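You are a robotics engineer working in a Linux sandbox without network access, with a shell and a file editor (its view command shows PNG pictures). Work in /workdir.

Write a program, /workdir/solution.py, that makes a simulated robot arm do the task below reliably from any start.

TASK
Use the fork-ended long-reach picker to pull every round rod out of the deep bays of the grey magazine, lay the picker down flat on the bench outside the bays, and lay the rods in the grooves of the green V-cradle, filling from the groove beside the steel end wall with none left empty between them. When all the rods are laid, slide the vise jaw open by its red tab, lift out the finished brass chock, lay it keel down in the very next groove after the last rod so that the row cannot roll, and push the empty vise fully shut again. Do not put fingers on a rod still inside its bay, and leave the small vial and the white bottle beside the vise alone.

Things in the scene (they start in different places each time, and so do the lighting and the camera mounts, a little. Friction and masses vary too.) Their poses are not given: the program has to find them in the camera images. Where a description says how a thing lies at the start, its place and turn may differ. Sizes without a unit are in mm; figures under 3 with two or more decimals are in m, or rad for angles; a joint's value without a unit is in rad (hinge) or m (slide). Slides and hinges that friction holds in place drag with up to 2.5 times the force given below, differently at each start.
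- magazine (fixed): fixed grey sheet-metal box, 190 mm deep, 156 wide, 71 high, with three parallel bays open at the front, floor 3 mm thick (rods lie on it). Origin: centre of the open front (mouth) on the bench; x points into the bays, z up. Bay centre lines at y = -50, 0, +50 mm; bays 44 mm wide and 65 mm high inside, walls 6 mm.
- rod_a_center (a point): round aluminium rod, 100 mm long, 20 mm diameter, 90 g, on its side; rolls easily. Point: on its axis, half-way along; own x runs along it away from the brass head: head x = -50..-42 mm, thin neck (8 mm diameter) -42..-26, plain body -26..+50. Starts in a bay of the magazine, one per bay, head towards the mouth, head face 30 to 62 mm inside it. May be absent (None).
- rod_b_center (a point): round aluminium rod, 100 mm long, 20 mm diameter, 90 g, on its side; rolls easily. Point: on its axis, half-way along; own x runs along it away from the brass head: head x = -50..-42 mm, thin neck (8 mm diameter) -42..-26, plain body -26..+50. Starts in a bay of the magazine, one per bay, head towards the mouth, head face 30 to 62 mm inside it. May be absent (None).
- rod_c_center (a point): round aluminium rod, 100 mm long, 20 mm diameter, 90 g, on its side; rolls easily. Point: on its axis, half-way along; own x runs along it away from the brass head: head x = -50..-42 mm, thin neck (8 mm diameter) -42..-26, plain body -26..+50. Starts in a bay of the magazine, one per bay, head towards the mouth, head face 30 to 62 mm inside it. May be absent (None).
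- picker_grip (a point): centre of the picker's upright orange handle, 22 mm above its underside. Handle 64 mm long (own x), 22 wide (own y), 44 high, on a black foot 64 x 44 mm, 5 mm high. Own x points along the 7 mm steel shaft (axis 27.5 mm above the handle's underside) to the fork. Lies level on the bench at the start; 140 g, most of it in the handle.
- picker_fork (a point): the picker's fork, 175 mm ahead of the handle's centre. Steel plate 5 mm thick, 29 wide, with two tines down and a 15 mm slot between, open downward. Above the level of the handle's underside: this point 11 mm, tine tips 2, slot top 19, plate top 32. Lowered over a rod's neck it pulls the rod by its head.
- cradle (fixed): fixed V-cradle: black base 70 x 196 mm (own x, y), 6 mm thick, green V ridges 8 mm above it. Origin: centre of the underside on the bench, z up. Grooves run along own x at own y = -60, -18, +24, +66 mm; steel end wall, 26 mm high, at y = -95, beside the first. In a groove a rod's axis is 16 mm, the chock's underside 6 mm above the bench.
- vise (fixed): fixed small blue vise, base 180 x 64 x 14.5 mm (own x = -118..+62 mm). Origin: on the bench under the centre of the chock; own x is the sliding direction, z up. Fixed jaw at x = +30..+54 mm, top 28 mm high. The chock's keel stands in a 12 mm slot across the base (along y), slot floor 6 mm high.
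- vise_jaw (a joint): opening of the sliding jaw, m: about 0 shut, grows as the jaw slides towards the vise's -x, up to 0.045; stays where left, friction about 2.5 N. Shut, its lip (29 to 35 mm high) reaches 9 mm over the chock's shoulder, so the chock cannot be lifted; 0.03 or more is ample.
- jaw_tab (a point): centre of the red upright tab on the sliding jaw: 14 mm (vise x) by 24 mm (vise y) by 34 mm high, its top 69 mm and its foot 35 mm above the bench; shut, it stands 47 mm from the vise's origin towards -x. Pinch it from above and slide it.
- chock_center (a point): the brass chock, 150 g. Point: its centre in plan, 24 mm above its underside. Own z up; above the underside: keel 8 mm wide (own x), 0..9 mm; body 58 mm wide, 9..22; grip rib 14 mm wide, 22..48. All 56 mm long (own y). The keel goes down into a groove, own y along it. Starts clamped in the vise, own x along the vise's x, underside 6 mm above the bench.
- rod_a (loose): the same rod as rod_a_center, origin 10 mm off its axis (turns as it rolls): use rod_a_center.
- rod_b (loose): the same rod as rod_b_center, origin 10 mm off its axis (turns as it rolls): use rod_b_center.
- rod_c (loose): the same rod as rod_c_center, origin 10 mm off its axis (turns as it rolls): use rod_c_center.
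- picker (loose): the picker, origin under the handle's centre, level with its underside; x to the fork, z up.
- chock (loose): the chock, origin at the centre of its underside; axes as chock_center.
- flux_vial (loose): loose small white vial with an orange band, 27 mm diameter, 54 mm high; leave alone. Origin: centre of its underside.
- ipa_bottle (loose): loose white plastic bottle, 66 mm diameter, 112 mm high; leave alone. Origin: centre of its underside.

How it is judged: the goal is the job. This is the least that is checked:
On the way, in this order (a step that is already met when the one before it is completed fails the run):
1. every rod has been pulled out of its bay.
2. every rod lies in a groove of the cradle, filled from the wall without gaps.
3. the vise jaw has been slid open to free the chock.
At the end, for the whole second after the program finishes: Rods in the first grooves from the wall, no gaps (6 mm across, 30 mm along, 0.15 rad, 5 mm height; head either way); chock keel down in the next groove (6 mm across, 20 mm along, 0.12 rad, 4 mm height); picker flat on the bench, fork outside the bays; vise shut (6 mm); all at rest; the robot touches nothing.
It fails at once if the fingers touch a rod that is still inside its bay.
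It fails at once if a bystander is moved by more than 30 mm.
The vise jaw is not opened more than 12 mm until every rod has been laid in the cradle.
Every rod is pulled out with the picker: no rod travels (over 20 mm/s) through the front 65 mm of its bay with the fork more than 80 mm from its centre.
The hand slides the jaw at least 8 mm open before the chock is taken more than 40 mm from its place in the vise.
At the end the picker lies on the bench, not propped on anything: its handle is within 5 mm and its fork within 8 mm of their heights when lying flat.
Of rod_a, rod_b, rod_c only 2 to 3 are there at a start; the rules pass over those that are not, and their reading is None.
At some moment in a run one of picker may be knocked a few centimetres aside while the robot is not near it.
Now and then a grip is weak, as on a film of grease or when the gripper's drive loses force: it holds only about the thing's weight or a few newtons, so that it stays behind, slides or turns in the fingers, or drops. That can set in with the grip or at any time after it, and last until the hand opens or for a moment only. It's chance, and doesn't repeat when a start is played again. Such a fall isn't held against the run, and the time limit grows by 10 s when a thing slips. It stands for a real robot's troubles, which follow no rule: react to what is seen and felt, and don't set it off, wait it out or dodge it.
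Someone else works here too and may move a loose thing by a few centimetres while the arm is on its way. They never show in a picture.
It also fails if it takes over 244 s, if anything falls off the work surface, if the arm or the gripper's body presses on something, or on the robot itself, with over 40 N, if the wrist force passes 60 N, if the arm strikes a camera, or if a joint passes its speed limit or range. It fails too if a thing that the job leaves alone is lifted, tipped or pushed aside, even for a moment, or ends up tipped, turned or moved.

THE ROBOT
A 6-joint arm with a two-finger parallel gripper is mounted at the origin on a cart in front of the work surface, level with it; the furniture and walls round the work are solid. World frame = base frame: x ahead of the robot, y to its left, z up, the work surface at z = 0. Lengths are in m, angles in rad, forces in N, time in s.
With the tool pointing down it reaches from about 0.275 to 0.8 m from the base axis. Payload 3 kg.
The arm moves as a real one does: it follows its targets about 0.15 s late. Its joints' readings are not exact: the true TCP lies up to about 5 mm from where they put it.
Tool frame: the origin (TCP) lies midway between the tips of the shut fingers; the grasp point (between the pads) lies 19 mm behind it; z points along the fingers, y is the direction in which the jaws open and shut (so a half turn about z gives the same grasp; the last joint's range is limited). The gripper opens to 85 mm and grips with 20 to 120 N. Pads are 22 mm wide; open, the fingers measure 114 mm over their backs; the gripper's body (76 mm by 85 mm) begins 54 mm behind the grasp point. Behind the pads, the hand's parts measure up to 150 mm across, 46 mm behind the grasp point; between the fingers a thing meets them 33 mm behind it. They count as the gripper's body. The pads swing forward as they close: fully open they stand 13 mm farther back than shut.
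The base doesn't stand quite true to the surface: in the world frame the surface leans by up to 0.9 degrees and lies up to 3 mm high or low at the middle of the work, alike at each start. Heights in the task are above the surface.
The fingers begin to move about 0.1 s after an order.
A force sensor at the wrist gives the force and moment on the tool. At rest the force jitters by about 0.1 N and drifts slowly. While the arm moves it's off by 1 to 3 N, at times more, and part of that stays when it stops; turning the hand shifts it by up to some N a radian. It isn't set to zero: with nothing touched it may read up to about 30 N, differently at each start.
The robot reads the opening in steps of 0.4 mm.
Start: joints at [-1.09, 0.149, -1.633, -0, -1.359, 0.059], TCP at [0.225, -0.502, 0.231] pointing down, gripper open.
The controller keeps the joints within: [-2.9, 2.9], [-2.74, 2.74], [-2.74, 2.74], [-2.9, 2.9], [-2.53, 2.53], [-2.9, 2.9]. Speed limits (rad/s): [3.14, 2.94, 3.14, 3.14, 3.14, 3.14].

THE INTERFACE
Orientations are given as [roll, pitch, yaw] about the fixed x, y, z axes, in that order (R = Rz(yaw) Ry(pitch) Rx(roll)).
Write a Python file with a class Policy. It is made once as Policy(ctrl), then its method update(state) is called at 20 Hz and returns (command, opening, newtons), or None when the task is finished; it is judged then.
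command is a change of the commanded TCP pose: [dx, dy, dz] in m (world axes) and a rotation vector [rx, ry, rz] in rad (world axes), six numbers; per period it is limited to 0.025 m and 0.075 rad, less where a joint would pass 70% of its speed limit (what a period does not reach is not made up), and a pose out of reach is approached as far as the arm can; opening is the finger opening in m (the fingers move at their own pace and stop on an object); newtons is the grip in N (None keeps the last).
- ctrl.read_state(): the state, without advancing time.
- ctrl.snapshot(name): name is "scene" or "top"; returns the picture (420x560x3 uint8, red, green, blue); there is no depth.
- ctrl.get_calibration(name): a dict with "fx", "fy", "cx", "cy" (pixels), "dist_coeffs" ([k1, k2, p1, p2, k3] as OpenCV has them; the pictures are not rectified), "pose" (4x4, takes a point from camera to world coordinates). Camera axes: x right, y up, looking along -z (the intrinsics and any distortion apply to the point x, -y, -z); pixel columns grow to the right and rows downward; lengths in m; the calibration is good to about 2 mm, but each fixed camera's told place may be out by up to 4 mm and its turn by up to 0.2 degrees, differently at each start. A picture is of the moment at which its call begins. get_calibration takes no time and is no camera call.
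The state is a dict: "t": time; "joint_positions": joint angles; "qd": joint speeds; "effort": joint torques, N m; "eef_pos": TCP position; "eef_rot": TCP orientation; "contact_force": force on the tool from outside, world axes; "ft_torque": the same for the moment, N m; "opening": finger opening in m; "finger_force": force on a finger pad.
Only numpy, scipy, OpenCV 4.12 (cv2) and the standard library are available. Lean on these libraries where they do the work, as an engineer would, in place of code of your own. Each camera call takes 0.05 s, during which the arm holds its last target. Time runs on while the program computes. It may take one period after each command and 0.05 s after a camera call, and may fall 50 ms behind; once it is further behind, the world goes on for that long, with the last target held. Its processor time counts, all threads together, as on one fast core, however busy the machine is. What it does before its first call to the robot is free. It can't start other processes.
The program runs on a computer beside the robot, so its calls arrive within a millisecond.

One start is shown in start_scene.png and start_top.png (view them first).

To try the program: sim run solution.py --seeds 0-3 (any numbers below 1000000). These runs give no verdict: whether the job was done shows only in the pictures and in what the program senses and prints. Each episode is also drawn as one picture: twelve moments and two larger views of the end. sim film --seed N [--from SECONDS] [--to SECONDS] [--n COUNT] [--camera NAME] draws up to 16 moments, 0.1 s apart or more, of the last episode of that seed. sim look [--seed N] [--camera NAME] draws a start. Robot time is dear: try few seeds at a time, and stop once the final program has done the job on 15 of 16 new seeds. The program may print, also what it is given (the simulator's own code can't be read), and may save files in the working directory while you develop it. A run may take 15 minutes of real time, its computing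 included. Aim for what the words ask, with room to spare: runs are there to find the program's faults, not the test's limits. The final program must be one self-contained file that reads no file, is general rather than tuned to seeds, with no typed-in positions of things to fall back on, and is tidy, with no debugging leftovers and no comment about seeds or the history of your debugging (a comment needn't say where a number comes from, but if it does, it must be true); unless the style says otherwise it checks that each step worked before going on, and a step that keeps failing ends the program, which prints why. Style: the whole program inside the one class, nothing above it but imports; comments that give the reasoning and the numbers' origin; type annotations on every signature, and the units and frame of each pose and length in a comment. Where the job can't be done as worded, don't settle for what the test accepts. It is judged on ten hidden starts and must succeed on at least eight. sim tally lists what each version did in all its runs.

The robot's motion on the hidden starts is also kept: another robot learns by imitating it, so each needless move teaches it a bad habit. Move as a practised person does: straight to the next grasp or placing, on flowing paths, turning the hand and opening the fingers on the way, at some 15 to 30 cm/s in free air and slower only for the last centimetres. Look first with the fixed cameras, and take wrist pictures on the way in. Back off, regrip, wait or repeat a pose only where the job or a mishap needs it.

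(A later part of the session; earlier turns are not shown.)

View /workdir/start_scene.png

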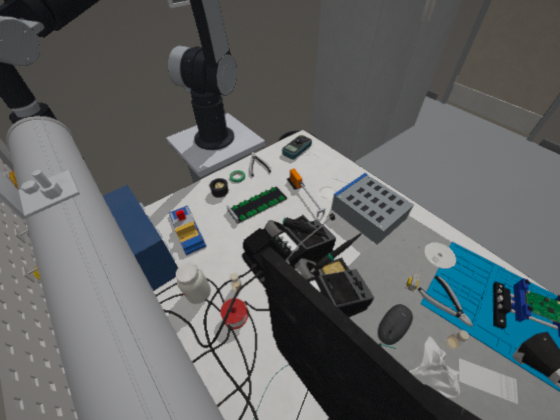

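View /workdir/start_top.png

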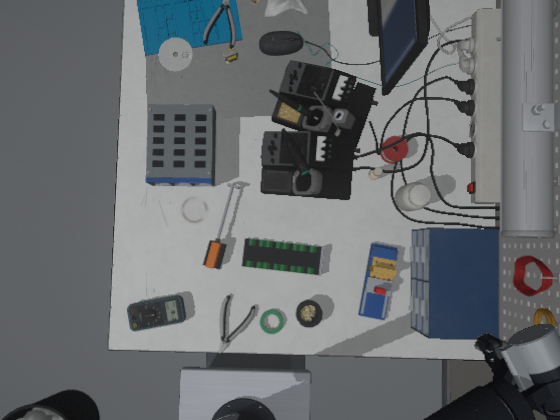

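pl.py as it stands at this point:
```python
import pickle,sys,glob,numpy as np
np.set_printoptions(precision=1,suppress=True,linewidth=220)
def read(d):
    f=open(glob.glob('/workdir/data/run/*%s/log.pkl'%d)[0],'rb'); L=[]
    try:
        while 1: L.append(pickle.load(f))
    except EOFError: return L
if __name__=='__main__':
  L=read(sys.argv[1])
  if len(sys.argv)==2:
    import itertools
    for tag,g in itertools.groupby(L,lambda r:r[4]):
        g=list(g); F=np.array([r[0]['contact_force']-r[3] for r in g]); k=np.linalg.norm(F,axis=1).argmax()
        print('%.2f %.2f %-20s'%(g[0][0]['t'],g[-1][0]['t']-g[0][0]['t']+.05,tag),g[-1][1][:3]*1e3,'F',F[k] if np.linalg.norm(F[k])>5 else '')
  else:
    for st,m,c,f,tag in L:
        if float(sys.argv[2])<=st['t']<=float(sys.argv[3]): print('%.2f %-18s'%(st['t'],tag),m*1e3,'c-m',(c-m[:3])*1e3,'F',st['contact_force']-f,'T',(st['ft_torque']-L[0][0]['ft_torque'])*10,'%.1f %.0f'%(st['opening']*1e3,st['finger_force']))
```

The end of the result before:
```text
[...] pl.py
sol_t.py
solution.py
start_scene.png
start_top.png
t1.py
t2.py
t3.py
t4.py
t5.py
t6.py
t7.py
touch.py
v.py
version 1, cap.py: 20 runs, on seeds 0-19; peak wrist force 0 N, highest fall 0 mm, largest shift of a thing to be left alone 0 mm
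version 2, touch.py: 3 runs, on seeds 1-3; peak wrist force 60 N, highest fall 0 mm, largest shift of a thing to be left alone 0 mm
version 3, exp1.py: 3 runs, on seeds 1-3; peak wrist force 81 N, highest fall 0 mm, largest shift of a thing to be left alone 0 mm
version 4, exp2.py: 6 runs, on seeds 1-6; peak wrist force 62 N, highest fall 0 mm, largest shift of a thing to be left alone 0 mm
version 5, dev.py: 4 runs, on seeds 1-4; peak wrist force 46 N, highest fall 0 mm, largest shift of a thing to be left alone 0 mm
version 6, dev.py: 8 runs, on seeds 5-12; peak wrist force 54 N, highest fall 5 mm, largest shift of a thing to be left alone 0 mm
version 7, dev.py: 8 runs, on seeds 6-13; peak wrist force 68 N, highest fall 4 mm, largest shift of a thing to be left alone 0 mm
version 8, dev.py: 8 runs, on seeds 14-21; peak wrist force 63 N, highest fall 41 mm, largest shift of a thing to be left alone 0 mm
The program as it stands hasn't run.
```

```bash
cd /workdir && sed -n 236,303p solution.py; echo ......; sed -n 748,792p solution.py; ls -t data/run | head -10; ls pics | head -50
```

View /workdir/start_top.png

View /workdir/start_scene.png

```text
        tips the model above its place.
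        """
        def placed(change: np.ndarray) -> np.ndarray:
            x, y, yaw = place + change * unit
            return self._frame(x, y, 0, yaw) @ stance

        def cover(change: np.ndarray) -> np.ndarray:
            """Each paint's share of each pixel, drawn four times as fine and blurred like the lens."""
            canvas = np.zeros(slots.shape, np.uint8)
            quads = (self._pixels(view, self._apply(placed(change), faces)) - corner) * 4 + 1.5
            for quad, paint in zip(np.int32(quads * 16), paints):
                cv2.fillConvexPoly(canvas, quad, paint, shift=4)
            shares = np.bincount((slots + canvas).ravel(), minlength=width * height * kinds)
            return cv2.GaussianBlur(np.float32(shares / 16).reshape(height, width, kinds), (5, 5), 0.8)

        def misfit(change: np.ndarray) -> np.ndarray:
            shares = cover(change)[near]
            colours = np.linalg.solve(shares.T @ shares + 1e-3 * np.eye(kinds), shares.T @ seen)
            return (shares @ colours - seen).ravel()

        def slope(change: np.ndarray) -> np.ndarray:
            """Differences over about one drawn cell; finer ones would see only the raster."""
            return np.array([misfit(change + e) - misfit(change - e) for e in 0.7 * np.eye(3)]).T / 1.4

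        unit, still = np.array([0.001, 0.001, 0.01]), np.zeros(3)
        eye = 1000 * np.linalg.inv(view["to_camera"] @ placed(still))[:3, 3]  # mm, model frame
        faces, paints = [], []
        for (*box, colour), axis, side in itertools.product(model, range(3), range(2)):
            spans = np.reshape(box, (3, 2)).tolist()
            if (eye[axis] > spans[axis][side]) == side:
                spans[axis] = [spans[axis][side]]
                faces.append(np.array(list(itertools.product(*spans)))[[0, 1, 3, 2]] / 1000)
                paints.append(1 + 3 * colour + axis)
        faces, kinds = np.array(faces), max(paints) + 1
        outline = self._pixels(view, self._apply(placed(still), faces)).reshape(-1, 2)
        corner = outline.min(0).astype(int) - 5
        width, height = (outline.max(0).astype(int) + 7 - corner).tolist()
        slots = (np.arange(width * height).reshape(height, width) * kinds).repeat(4, 0).repeat(4, 1)
        near = cv2.dilate(np.uint8(cover(still)[..., 0] < 0.5), np.ones((5, 5))) > 0
        patch = cv2.getRectSubPix(view["image"], (width, height), corner + (np.array([width, height]) - 1) / 2)
        seen = cv2.GaussianBlur(patch, (3, 3), 0.5)[near]
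        seen -= (1 - grey) * seen.mean(1, keepdims=True)
        best = least_squares(misfit, still, slope, loss="soft_l1", f_scale=0.05, x_scale=5,
                             ftol=3e-3, max_nfev=8)
        return place + best.x * unit, 1 - np.var(best.fun) / np.var(seen - seen.mean(0))

    def _locate(self, view: View, name: str, model: Model, guesses: Sequence[np.ndarray],
                grey: float = 0.3) -> np.ndarray:
        """Place of a thing, from the guess that fits best. Right fits explain 0.8 or more."""
        if guesses:
            place, _ = max((self._fit(view, model, guess, grey) for guess in guesses), key=lambda fit: fit[1])
            place, quality = self._fit(view, model, place, grey)
            if quality > 0.7:
                return place
        raise RuntimeError(f"the {name} is not to be seen")

    def _survey(self) -> None:
        """Find everything before the arm moves in, and bring the two cameras into line."""
        top, scene = self._look("top"), self._look("scene")

        # The mouth carries a blue strip, 12 x 156 mm, and faces the robot.
        strips = [place for place, area, length in self._blobs(self._tint(self._plan(top, 0.071), "blue"))
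                  if abs(length - 0.156) < 0.02 and area < 0.003]
        strips = [np.r_[place[:2], self._nearest(place[2] + np.pi / 2, 0)] for place in strips]
        self.magazine = self._locate(top, "magazine", self.MAGAZINE,
                                     [np.r_[self._at(strip, -0.006, 0), strip[2]] for strip in strips], 1.0)

        # The vise's x axis runs from the red tab to the chock.
......
        self.picker = self._find_picker(self._look("top"), self.magazine[2] + 0.45)

    def _take_stock(self) -> None:
        """Find the rods that are out of their bays, wholly or in part.

        A bay is forgotten, and so probed again, if its rod is not to be seen.
        """
        top = self._look("top")
        heads = [self._within(self.magazine, head) for head in self._find_heads(top)]
        self.stuck = [head + [0.012, 0] for head in heads if -0.098 < head[0] < 0.01 and abs(head[1]) < 0.07]
        self.loose = [rod for rod in self._find_rods(top)
                      if all(np.linalg.norm(self._at(rod, -0.034, 0) - self._at(self.magazine, *neck)) > 0.025
                             for neck in self.stuck)]
        lanes = [self._within(self.magazine, rod)[1] for rod in self.loose] + [lane for _, lane in self.stuck]
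        self.count = min(len(lanes), len(self.BAYS))
        full = [bay for bay, had_rod in self.probed.items() if had_rod]
        full.sort(key=lambda bay: min((abs(bay - lane) for lane in lanes), default=0.0))
        empty = [bay for bay, had_rod in self.probed.items() if not had_rod]
        for bay in full[self.count:] + (empty if len(empty) > 1 and self.count < 2 else []):  # there are 2 or 3
            del self.probed[bay]

    def _empty_bays(self, again: bool) -> Steps:
        """Draw out every rod and lay the picker down."""
        if again:
            yield from self._recover_picker()
        yield from self._take_picker()
        while self.stuck:
            neck, lane = self.stuck.pop()
            yield from self._rise(self.goal[2] + 0.032 - self._tips(self.goal)[2], 0.05)
            yield from self._move(self._fork(min(neck, -0.025), lane, 0.032), blend=0.1)
            yield from self._draw_rod(neck, lane)
        for bay in self.BAYS:
            if bay in self.probed:
                continue
            depth = yield from self._probe_bay(bay)
            self.probed[bay] = depth is not None
            if depth is not None:
                yield from self._move(self._fork(depth - 0.003, bay, 0.029), blend=0.05)
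                # The neck's middle is 16 mm behind the head's face, the plate's 2.5 before it.
                yield from self._draw_rod(depth + 0.018, bay)
        yield from self._park_picker(0.05)  # enough room to outlast a knock
        self._take_stock()
        if self.stuck or len(self.probed) < len(self.BAYS):
            raise RuntimeError("not every rod has come out")

1799222908081509539
1799222585790155269
1799222865700783685
1799222635754787771
1799222658569886321
1799222585374220964
1799222584996099726
1799222584542480644
1799222057809801359
1799221973432708698
film_23_1.png
film_23_2.png
film_23_3.png
film_26_1.png
film_26_2.png
film_26_3.png
film_32_1.png
film_32_2.png
film_32_3.png
film_32_4.png
film_32_5.png
film_32_6.png
film_36_1.png
film_36_2.png
film_36_3.png
film_36_4.png
film_44_10.png
film_44_11.png
film_44_12.png
film_44_5.png
film_44_6.png
film_44_7.png
film_44_8.png
film_44_9.png
film_52_10.png
film_52_11.png
film_52_12.png
film_52_13.png
film_52_6.png
film_52_7.png
film_52_8.png
film_52_9.png
film_60_14.png
film_60_15.png
film_60_16.png
film_60_17.png
film_60_18.png
film_60_19.png
film_60_20.png
film_60_21.png
look_1.png
look_2.png
look_3.png
look_4.png
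look_5.png
look_6.png
part_0_1.png
part_1_2.png
```

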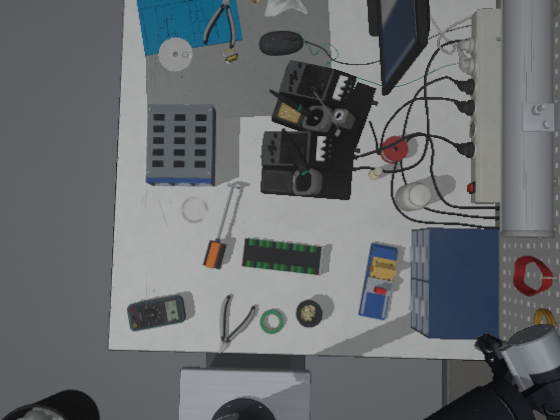

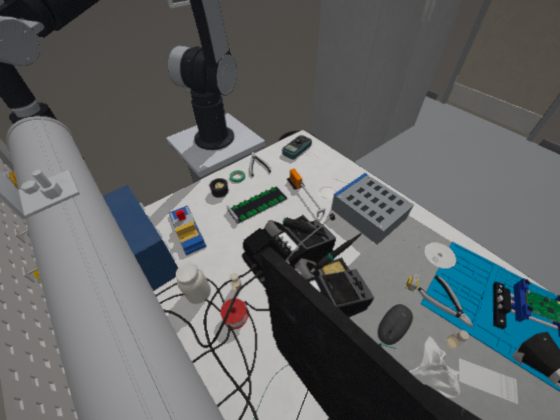

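```bash
cd /workdir && for d in $(ls -t data/run | head -8 | sort); do echo == $d; python3 pl.py $d | awk '{print}' | tail -n 14; done
```

```bash
cd /workdir && cat holds.py t7.py t3.py; ls /tmp/bash_jobs.*/ | tail -3; grep -l "inject {" /tmp/bash_jobs.*/*/stdout | head
```

```text
== 1799222584542480644
5.86 0.10 _probe_bay:689       [483.2 161.8  34.9] F 
5.96 0.30 _probe_bay:691       [488.2 157.   27.3] F 
6.26 0.70 _probe_bay:692       [551.9 153.8  26.6] F 
6.96 1.25 _probe_bay:694       [595.5 149.7  26.4] F 
8.21 0.40 _fork_down:669       [595.5 149.6  21.2] F 
8.61 0.15 _probe_bay:701       [596.8 149.9  19.1] F 
8.76 0.70 _probe_bay:702       [514.7 151.   29.8] F 
9.46 0.60 _probe_bay:685       [474.8 121.9  29.8] F 
10.06 0.30 _probe_bay:691       [485.1 109.   26.9] F 
10.36 0.70 _probe_bay:692       [547.9 104.2  26.6] F 
11.06 0.65 _probe_bay:694       [579.7 101.   26.7] F 
11.71 0.30 _empty_bays:785      [580.4 100.6  27. ] F [-5.7  0.5  1.3]
12.01 0.30 _draw_rod:707        [579.  100.4  46.2] F 
12.31 0.90 _fork_down:669       [584.3  99.3  28.2] F [-56.6   4.2  13.8]
== 1799222584996099726
0.00 3.43 _take_picker:642     [395.6  85.8  94.2] F 
3.43 0.85 _take_picker:648     [410.4 124.5  25.3] F 
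4.28 0.50 _take_picker:649     [409.1 124.1  10.8] F [-4.3 -2.5  5.5]
4.78 0.25 _back_out:662        [406.7 128.2  10.7] F [ 1.5 -5.  16.5]
5.03 0.75 _probe_bay:685       [465.  156.4  41.4] F 
5.78 0.10 _probe_bay:689       [470.2 158.2  34.7] F 
5.88 0.30 _probe_bay:691       [476.9 155.7  27.2] F 
6.18 0.70 _probe_bay:692       [540.  157.1  26.5] F 
6.88 0.70 _probe_bay:694       [573.  157.3  26.5] F 
7.58 0.30 _empty_bays:785      [573.5 157.   26.8] F [-7.2  0.8  1.2]
7.88 0.30 _draw_rod:707        [572.4 156.4  46.2] F 
8.18 0.50 _fork_down:669       [591.4 157.4  43.6] F [-18.   -1.4  57.4]
== 1799222585374220964
53.84 0.30 _stand_back:608      [493.2   4.6  58.1] F [ 0.  -0.1 25.6]
54.14 1.05 _stand_back:609      [318.2   0.4 132.4] F 
55.19 0.40 _stand_back:610      [292.2   0.1 132.8] F 
55.59 0.50 _recount:871         [290.3   0.1 131. ] F 
56.09 1.57 _over_tab:906        [ 346.9 -200.6   89.3] F 
57.67 0.45 _shut_vise:991       [ 361.  -240.3   69.2] F 
58.12 0.55 _shut_vise:993       [ 377.2 -242.4   43.8] F [-5.   1.5 -3.4]
58.67 0.75 _shut_vise:996       [ 405.7 -239.6   45.6] F [-7.7 -5.   4.1]
59.42 0.15 _shut_vise:998       [ 405.6 -239.6   45.5] F [-12.4  -3.6   8.2]
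59.57 0.60 _shut_vise:999       [ 395.6 -237.6   88.2] F [-9.7 -2.5  7.4]
60.17 0.20 _shut_vise:1000      [ 397.5 -239.4  108.7] F 
60.37 1.70 _stand_back:609      [298.4 -14.2 133. ] F 
62.07 0.40 _stand_back:610      [290.8  -0.8 131.2] F 
62.47 0.05                      [290.6  -0.7 131. ] F 
== 1799222585790155269
99.46 0.45 _carry_chock:955     [435.7 -25.   37.7] F [1.5 4.3 8.9]
99.91 0.20 _let_go:602          [435.4 -25.1  37.6] F [2.3 5.1 9.6]
100.11 0.15 _let_go:603          [434.5 -25.1  37.7] F 
100.26 0.35 _stand_back:608      [432.1 -25.1  45.3] F 
100.61 0.90 _stand_back:609      [314.5  -7.  130.5] F 
101.51 0.40 _stand_back:610      [291.7  -1.4 132.3] F 
101.91 0.50 _recount:871         [290.4  -0.3 131. ] F 
102.41 1.02 _carry_chock:948     [372.7 -11.6  99. ] F 
103.42 0.40 _carry_chock:951     [429.3 -21.   68.6] F 
103.83 1.90 _carry_chock:952     [435.5 -25.2  38.6] F 
105.72 0.45 _carry_chock:955     [435.2 -25.1  37.8] F [1.3 4.7 8.6]
106.17 0.20 _let_go:602          [434.8 -25.2  37.6] F [2.1 5.  9.5]
106.38 0.15 _let_go:603          [434.8 -25.2  37.6] F 
106.53 0.05                      [434.8 -25.2  37.6] F 
== 1799222635754787771
58.88 0.50 _open_vise:926       [ 394.2 -288.1   68.3] F 
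59.38 0.40 _open_vise:927       [ 392.  -286.5   45.9] F [-0.   6.4 12.7]
59.78 0.80 _open_vise:929       [ 363.  -284.5   45.9] F [ 7.5  4.1 16.2]
60.58 0.20 _open_vise:932       [ 359.4 -284.    45.4] F [ 4.2 -1.4  6.8]
60.78 0.30 _carry_chock:947     [ 358.1 -283.8   48.5] F 
61.08 0.50 _carry_chock:948     [ 387.4 -290.7   87.7] F 
61.58 0.65 _carry_chock:954     [ 440.7 -292.    49.2] F 
62.23 0.40 _carry_chock:955     [ 439.7 -290.6   34. ] F [11.7  0.5  3.2]
62.63 0.35 _carry_chock:960     [ 439.4 -290.1   35.4] F [10.7 -1.  -5.2]
62.98 1.60 _carry_chock:961     [468.5 -67.1  75.7] F [15.2 -0.1 -5.8]
64.58 0.05 _set_down:576        [469.5 -59.2  75.7] F 
64.63 2.75 _set_down:578        [471.9 -26.3  54.3] F 
67.38 0.20 _let_go:602          [472.2 -25.2  53.7] F [-3.1 23.9 29.6]
67.58 0.05 _let_go:603          [472.2 -22.4  53.6] F [-3.5 41.  47.4]
== 1799222658569886321
44.37 0.25 _take_picker:647     [442.6  70.9  82.6] F 
44.62 0.65 _take_picker:648     [452.1  70.5  26.1] F 
45.27 0.55 _take_picker:649     [451.   70.2  10.7] F [ 0.   0.2 18.7]
45.82 0.60 _back_out:662        [407.2  73.6  11.6] F [ 4.3  1.2 25.1]
46.42 0.30 _empty_bays:776      [388.9  79.3  19.2] F 
46.72 0.65 _empty_bays:777      [377.4 140.8  50.1] F 
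47.37 0.15 _draw_rod:707        [371.9 166.2  52.3] F 
47.52 0.65 _fork_down:669       [370.8 178.8  35.7] F [ 0.8 -0.6 22.6]
48.17 0.20 _draw_rod:718        [371.1 178.7  31.2] F [ 8.2 -1.1 -1.7]
48.37 0.20 _let_go:599          [369.9 178.4  34.1] F [24.7 -3.4 -0.8]
48.57 2.15 _let_go:601          [370.8 178.1  13. ] F [ 9.6 -1.1  1.5]
50.72 0.20 _let_go:602          [370.7 178.1  11.9] F 
50.92 0.15 _let_go:603          [369.8 177.6  11.9] F 
51.07 0.05                      [369.4 177.4  11.9] F 
== 1799222865700783685
25.18 0.30 _draw_rod:720        [333.6  71.   44.7] F 
25.48 0.10 _park_picker:728     [333.4  71.7  52.1] F 
25.58 0.50 _park_picker:729     [360.5  86.   75.7] F 
26.08 0.95 _set_down:576        [411.4 116.4  15.1] F 
27.03 0.20 _park_picker:731     [410.7 116.1  12.6] F 
27.23 0.55 _recover_picker:744  [404.9 114.3  43.5] F 
27.78 0.10 _take_picker:642     [405.9 114.8  60.8] F 
27.88 0.85 _take_picker:648     [410.1 116.   24.7] F 
28.73 0.50 _take_picker:649     [410.  115.8  10.8] F [-5.4 -1.2  7.1]
29.23 0.25 _back_out:662        [409.9 115.8  10.6] F [-0.1 -0.1 17.6]
29.48 0.15 _empty_bays:776      [406.8 114.7  16.3] F 
29.63 0.50 _empty_bays:777      [395.1 135.6  47.8] F 
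30.13 0.15 _draw_rod:707        [378.1 154.3  50.8] F 
30.28 0.70 _fork_down:669       [363.1 166.9  34.1] F [-2.4  0.6 78.1]
== 1799222908081509539
65.31 0.60 _set_down:576        [483.5 -36.9  46.5] F 
65.91 0.30 _set_down:578        [483.2 -36.8  39.9] F 
66.21 0.20 _carry_chock:963     [482.5 -36.7  39.9] F [-1.1 -1.3  5.7]
66.41 0.25 _over_tab:904        [482.3 -36.7  42.4] F 
66.66 1.55 _over_tab:906        [ 405.5 -266.5   90.4] F 
68.21 0.45 _shut_vise:991       [ 392.6 -304.7   74. ] F 
68.66 0.55 _shut_vise:993       [ 404.9 -303.9   43.8] F [-4.9  3.4 -2.2]
69.21 0.75 _shut_vise:996       [ 432.6 -299.4   45.5] F [-7.1 -4.3  3. ]
69.96 0.15 _shut_vise:998       [ 432.6 -299.4   45.4] F [-11.5  -3.3   6.6]
70.11 0.60 _shut_vise:999       [ 423.  -298.2   88.7] F [-9.3 -2.2  6. ]
70.71 0.20 _shut_vise:1000      [ 424.8 -300.3  109.4] F 
70.91 1.65 _stand_back:609      [301.2 -21.4 132.4] F 
72.56 0.40 _stand_back:610      [291.1  -1.1 131.5] F 
72.96 0.05                      [290.9  -0.9 131.3] F
```

```text
from pl import *
import itertools,os
for d in sorted(os.listdir('data/run'))[-int(sys.argv[1]):]:
    L=read(d); print(d)
    for h,g in itertools.groupby(L,lambda r:r[0]['finger_force']>3):
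        g=list(g)
        if h and len(g)>4:
            o=np.array([r[0]['opening']*1e3 for r in g]); f=np.array([r[0]['finger_force'] for r in g]); F=np.array([r[0]['contact_force']-r[3] for r in g]); n=np.linalg.norm(F,axis=1)
            print('  %.1f-%.1f'%(g[0][0]['t'],g[-1][0]['t']),g[2][4],'open',np.array([o[2],o[2:-1].min(),o[2:-1].max(),o[-2]]),'ff',np.array([f[2],f[2:-1].min(),f[2:-1].max(),f[-2]]).round(),'z %.1f %.1f'%(g[2][1][2]*1e3,g[-1][1][2]*1e3),'Fstart',F[:14][n[:14].argmax()],'Fend',F[-8:][n[-8:].argmax()])
from t3 import *
ims=[]
for a in sys.argv[1:]:
    d,k=a.split(':'); p,P,view=setup(glob.glob('data/run/*'+d)[0]); T=[q for q in P[2:] if q[0]=='top' and 'sight' not in q[6]]
    for j in k.split(','):
        q=T[int(j)]; v=view(q); print(d,j,round(q[3]['t'],1),q[6],[ (r*1e3).round().tolist() for r in p._find_rods(v)])
        im=np.clip(p._plan(v,.012,(.3,.7,-.2,.35),.0009)[:440,:610][::-1,::-1,::-1]*220,0,255).astype(np.uint8).copy(); cv2.putText(im,'%s t%.1f'%(d,q[3]['t']),(0,20),0,.7,(0,0,255),2); ims.append(im)
while len(ims)%3: ims.append(ims[0]*0)
cv2.imwrite('a.png',np.vstack([np.hstack(ims[i:i+3]) for i in range(0,len(ims),3)]))
from solution import *
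from pl import read
import glob,pickle,os,sys
np.set_printoptions(precision=3,suppress=True,linewidth=200)
class C:
    def snapshot(s,n): return s.d[n][0]
    def get_calibration(s,n): return s.d[n][1]
    def read_state(s): return s.st
def setup(d):
    P=[pickle.load(open(f,'rb')) for f in sorted(glob.glob(d+'/p*.pkl'))]
    c=C(); c.st=P[0][3]; c.d={q[0]:q[1:3] for q in P[:2]}; p=Policy(c); p._survey()
    def view(q):
        c.d={q[0]:q[1:3]}; p.state=q[3]; p.arm=q[4]; return p._look(q[0])
    return p,P,view
if __name__=='__main__':
  for d in sorted(glob.glob('data/run/*')):
    p,P,view=setup(d); top=view(P[-1]); p.count=len(p._find_rods(top)); g=p._groove(p.count); print(d,p.count)
    for q in P:
        if 'lay_chock' in q[6] or q is P[-1]:
            v=view(q); pl,qu=p._fit(p._only_brass(v),p.CHOCK,g+[0,0,np.pi/2],1.,p._frame(0,0,.006)); print('  ',q[0],p._within(g,pl)*1e3,round(pl[2]-np.pi/2-g[2],3),round(qu,2))
            if q[0]=='scene': sc=v
    f=p._find_chock(top,sc); print('   find',p._within(g,f)*1e3,f[2]-g[2], ' in vise',p._find_chock(view(P[0]),view(P[1]))-p.vise)
5929c1b8efc8
```

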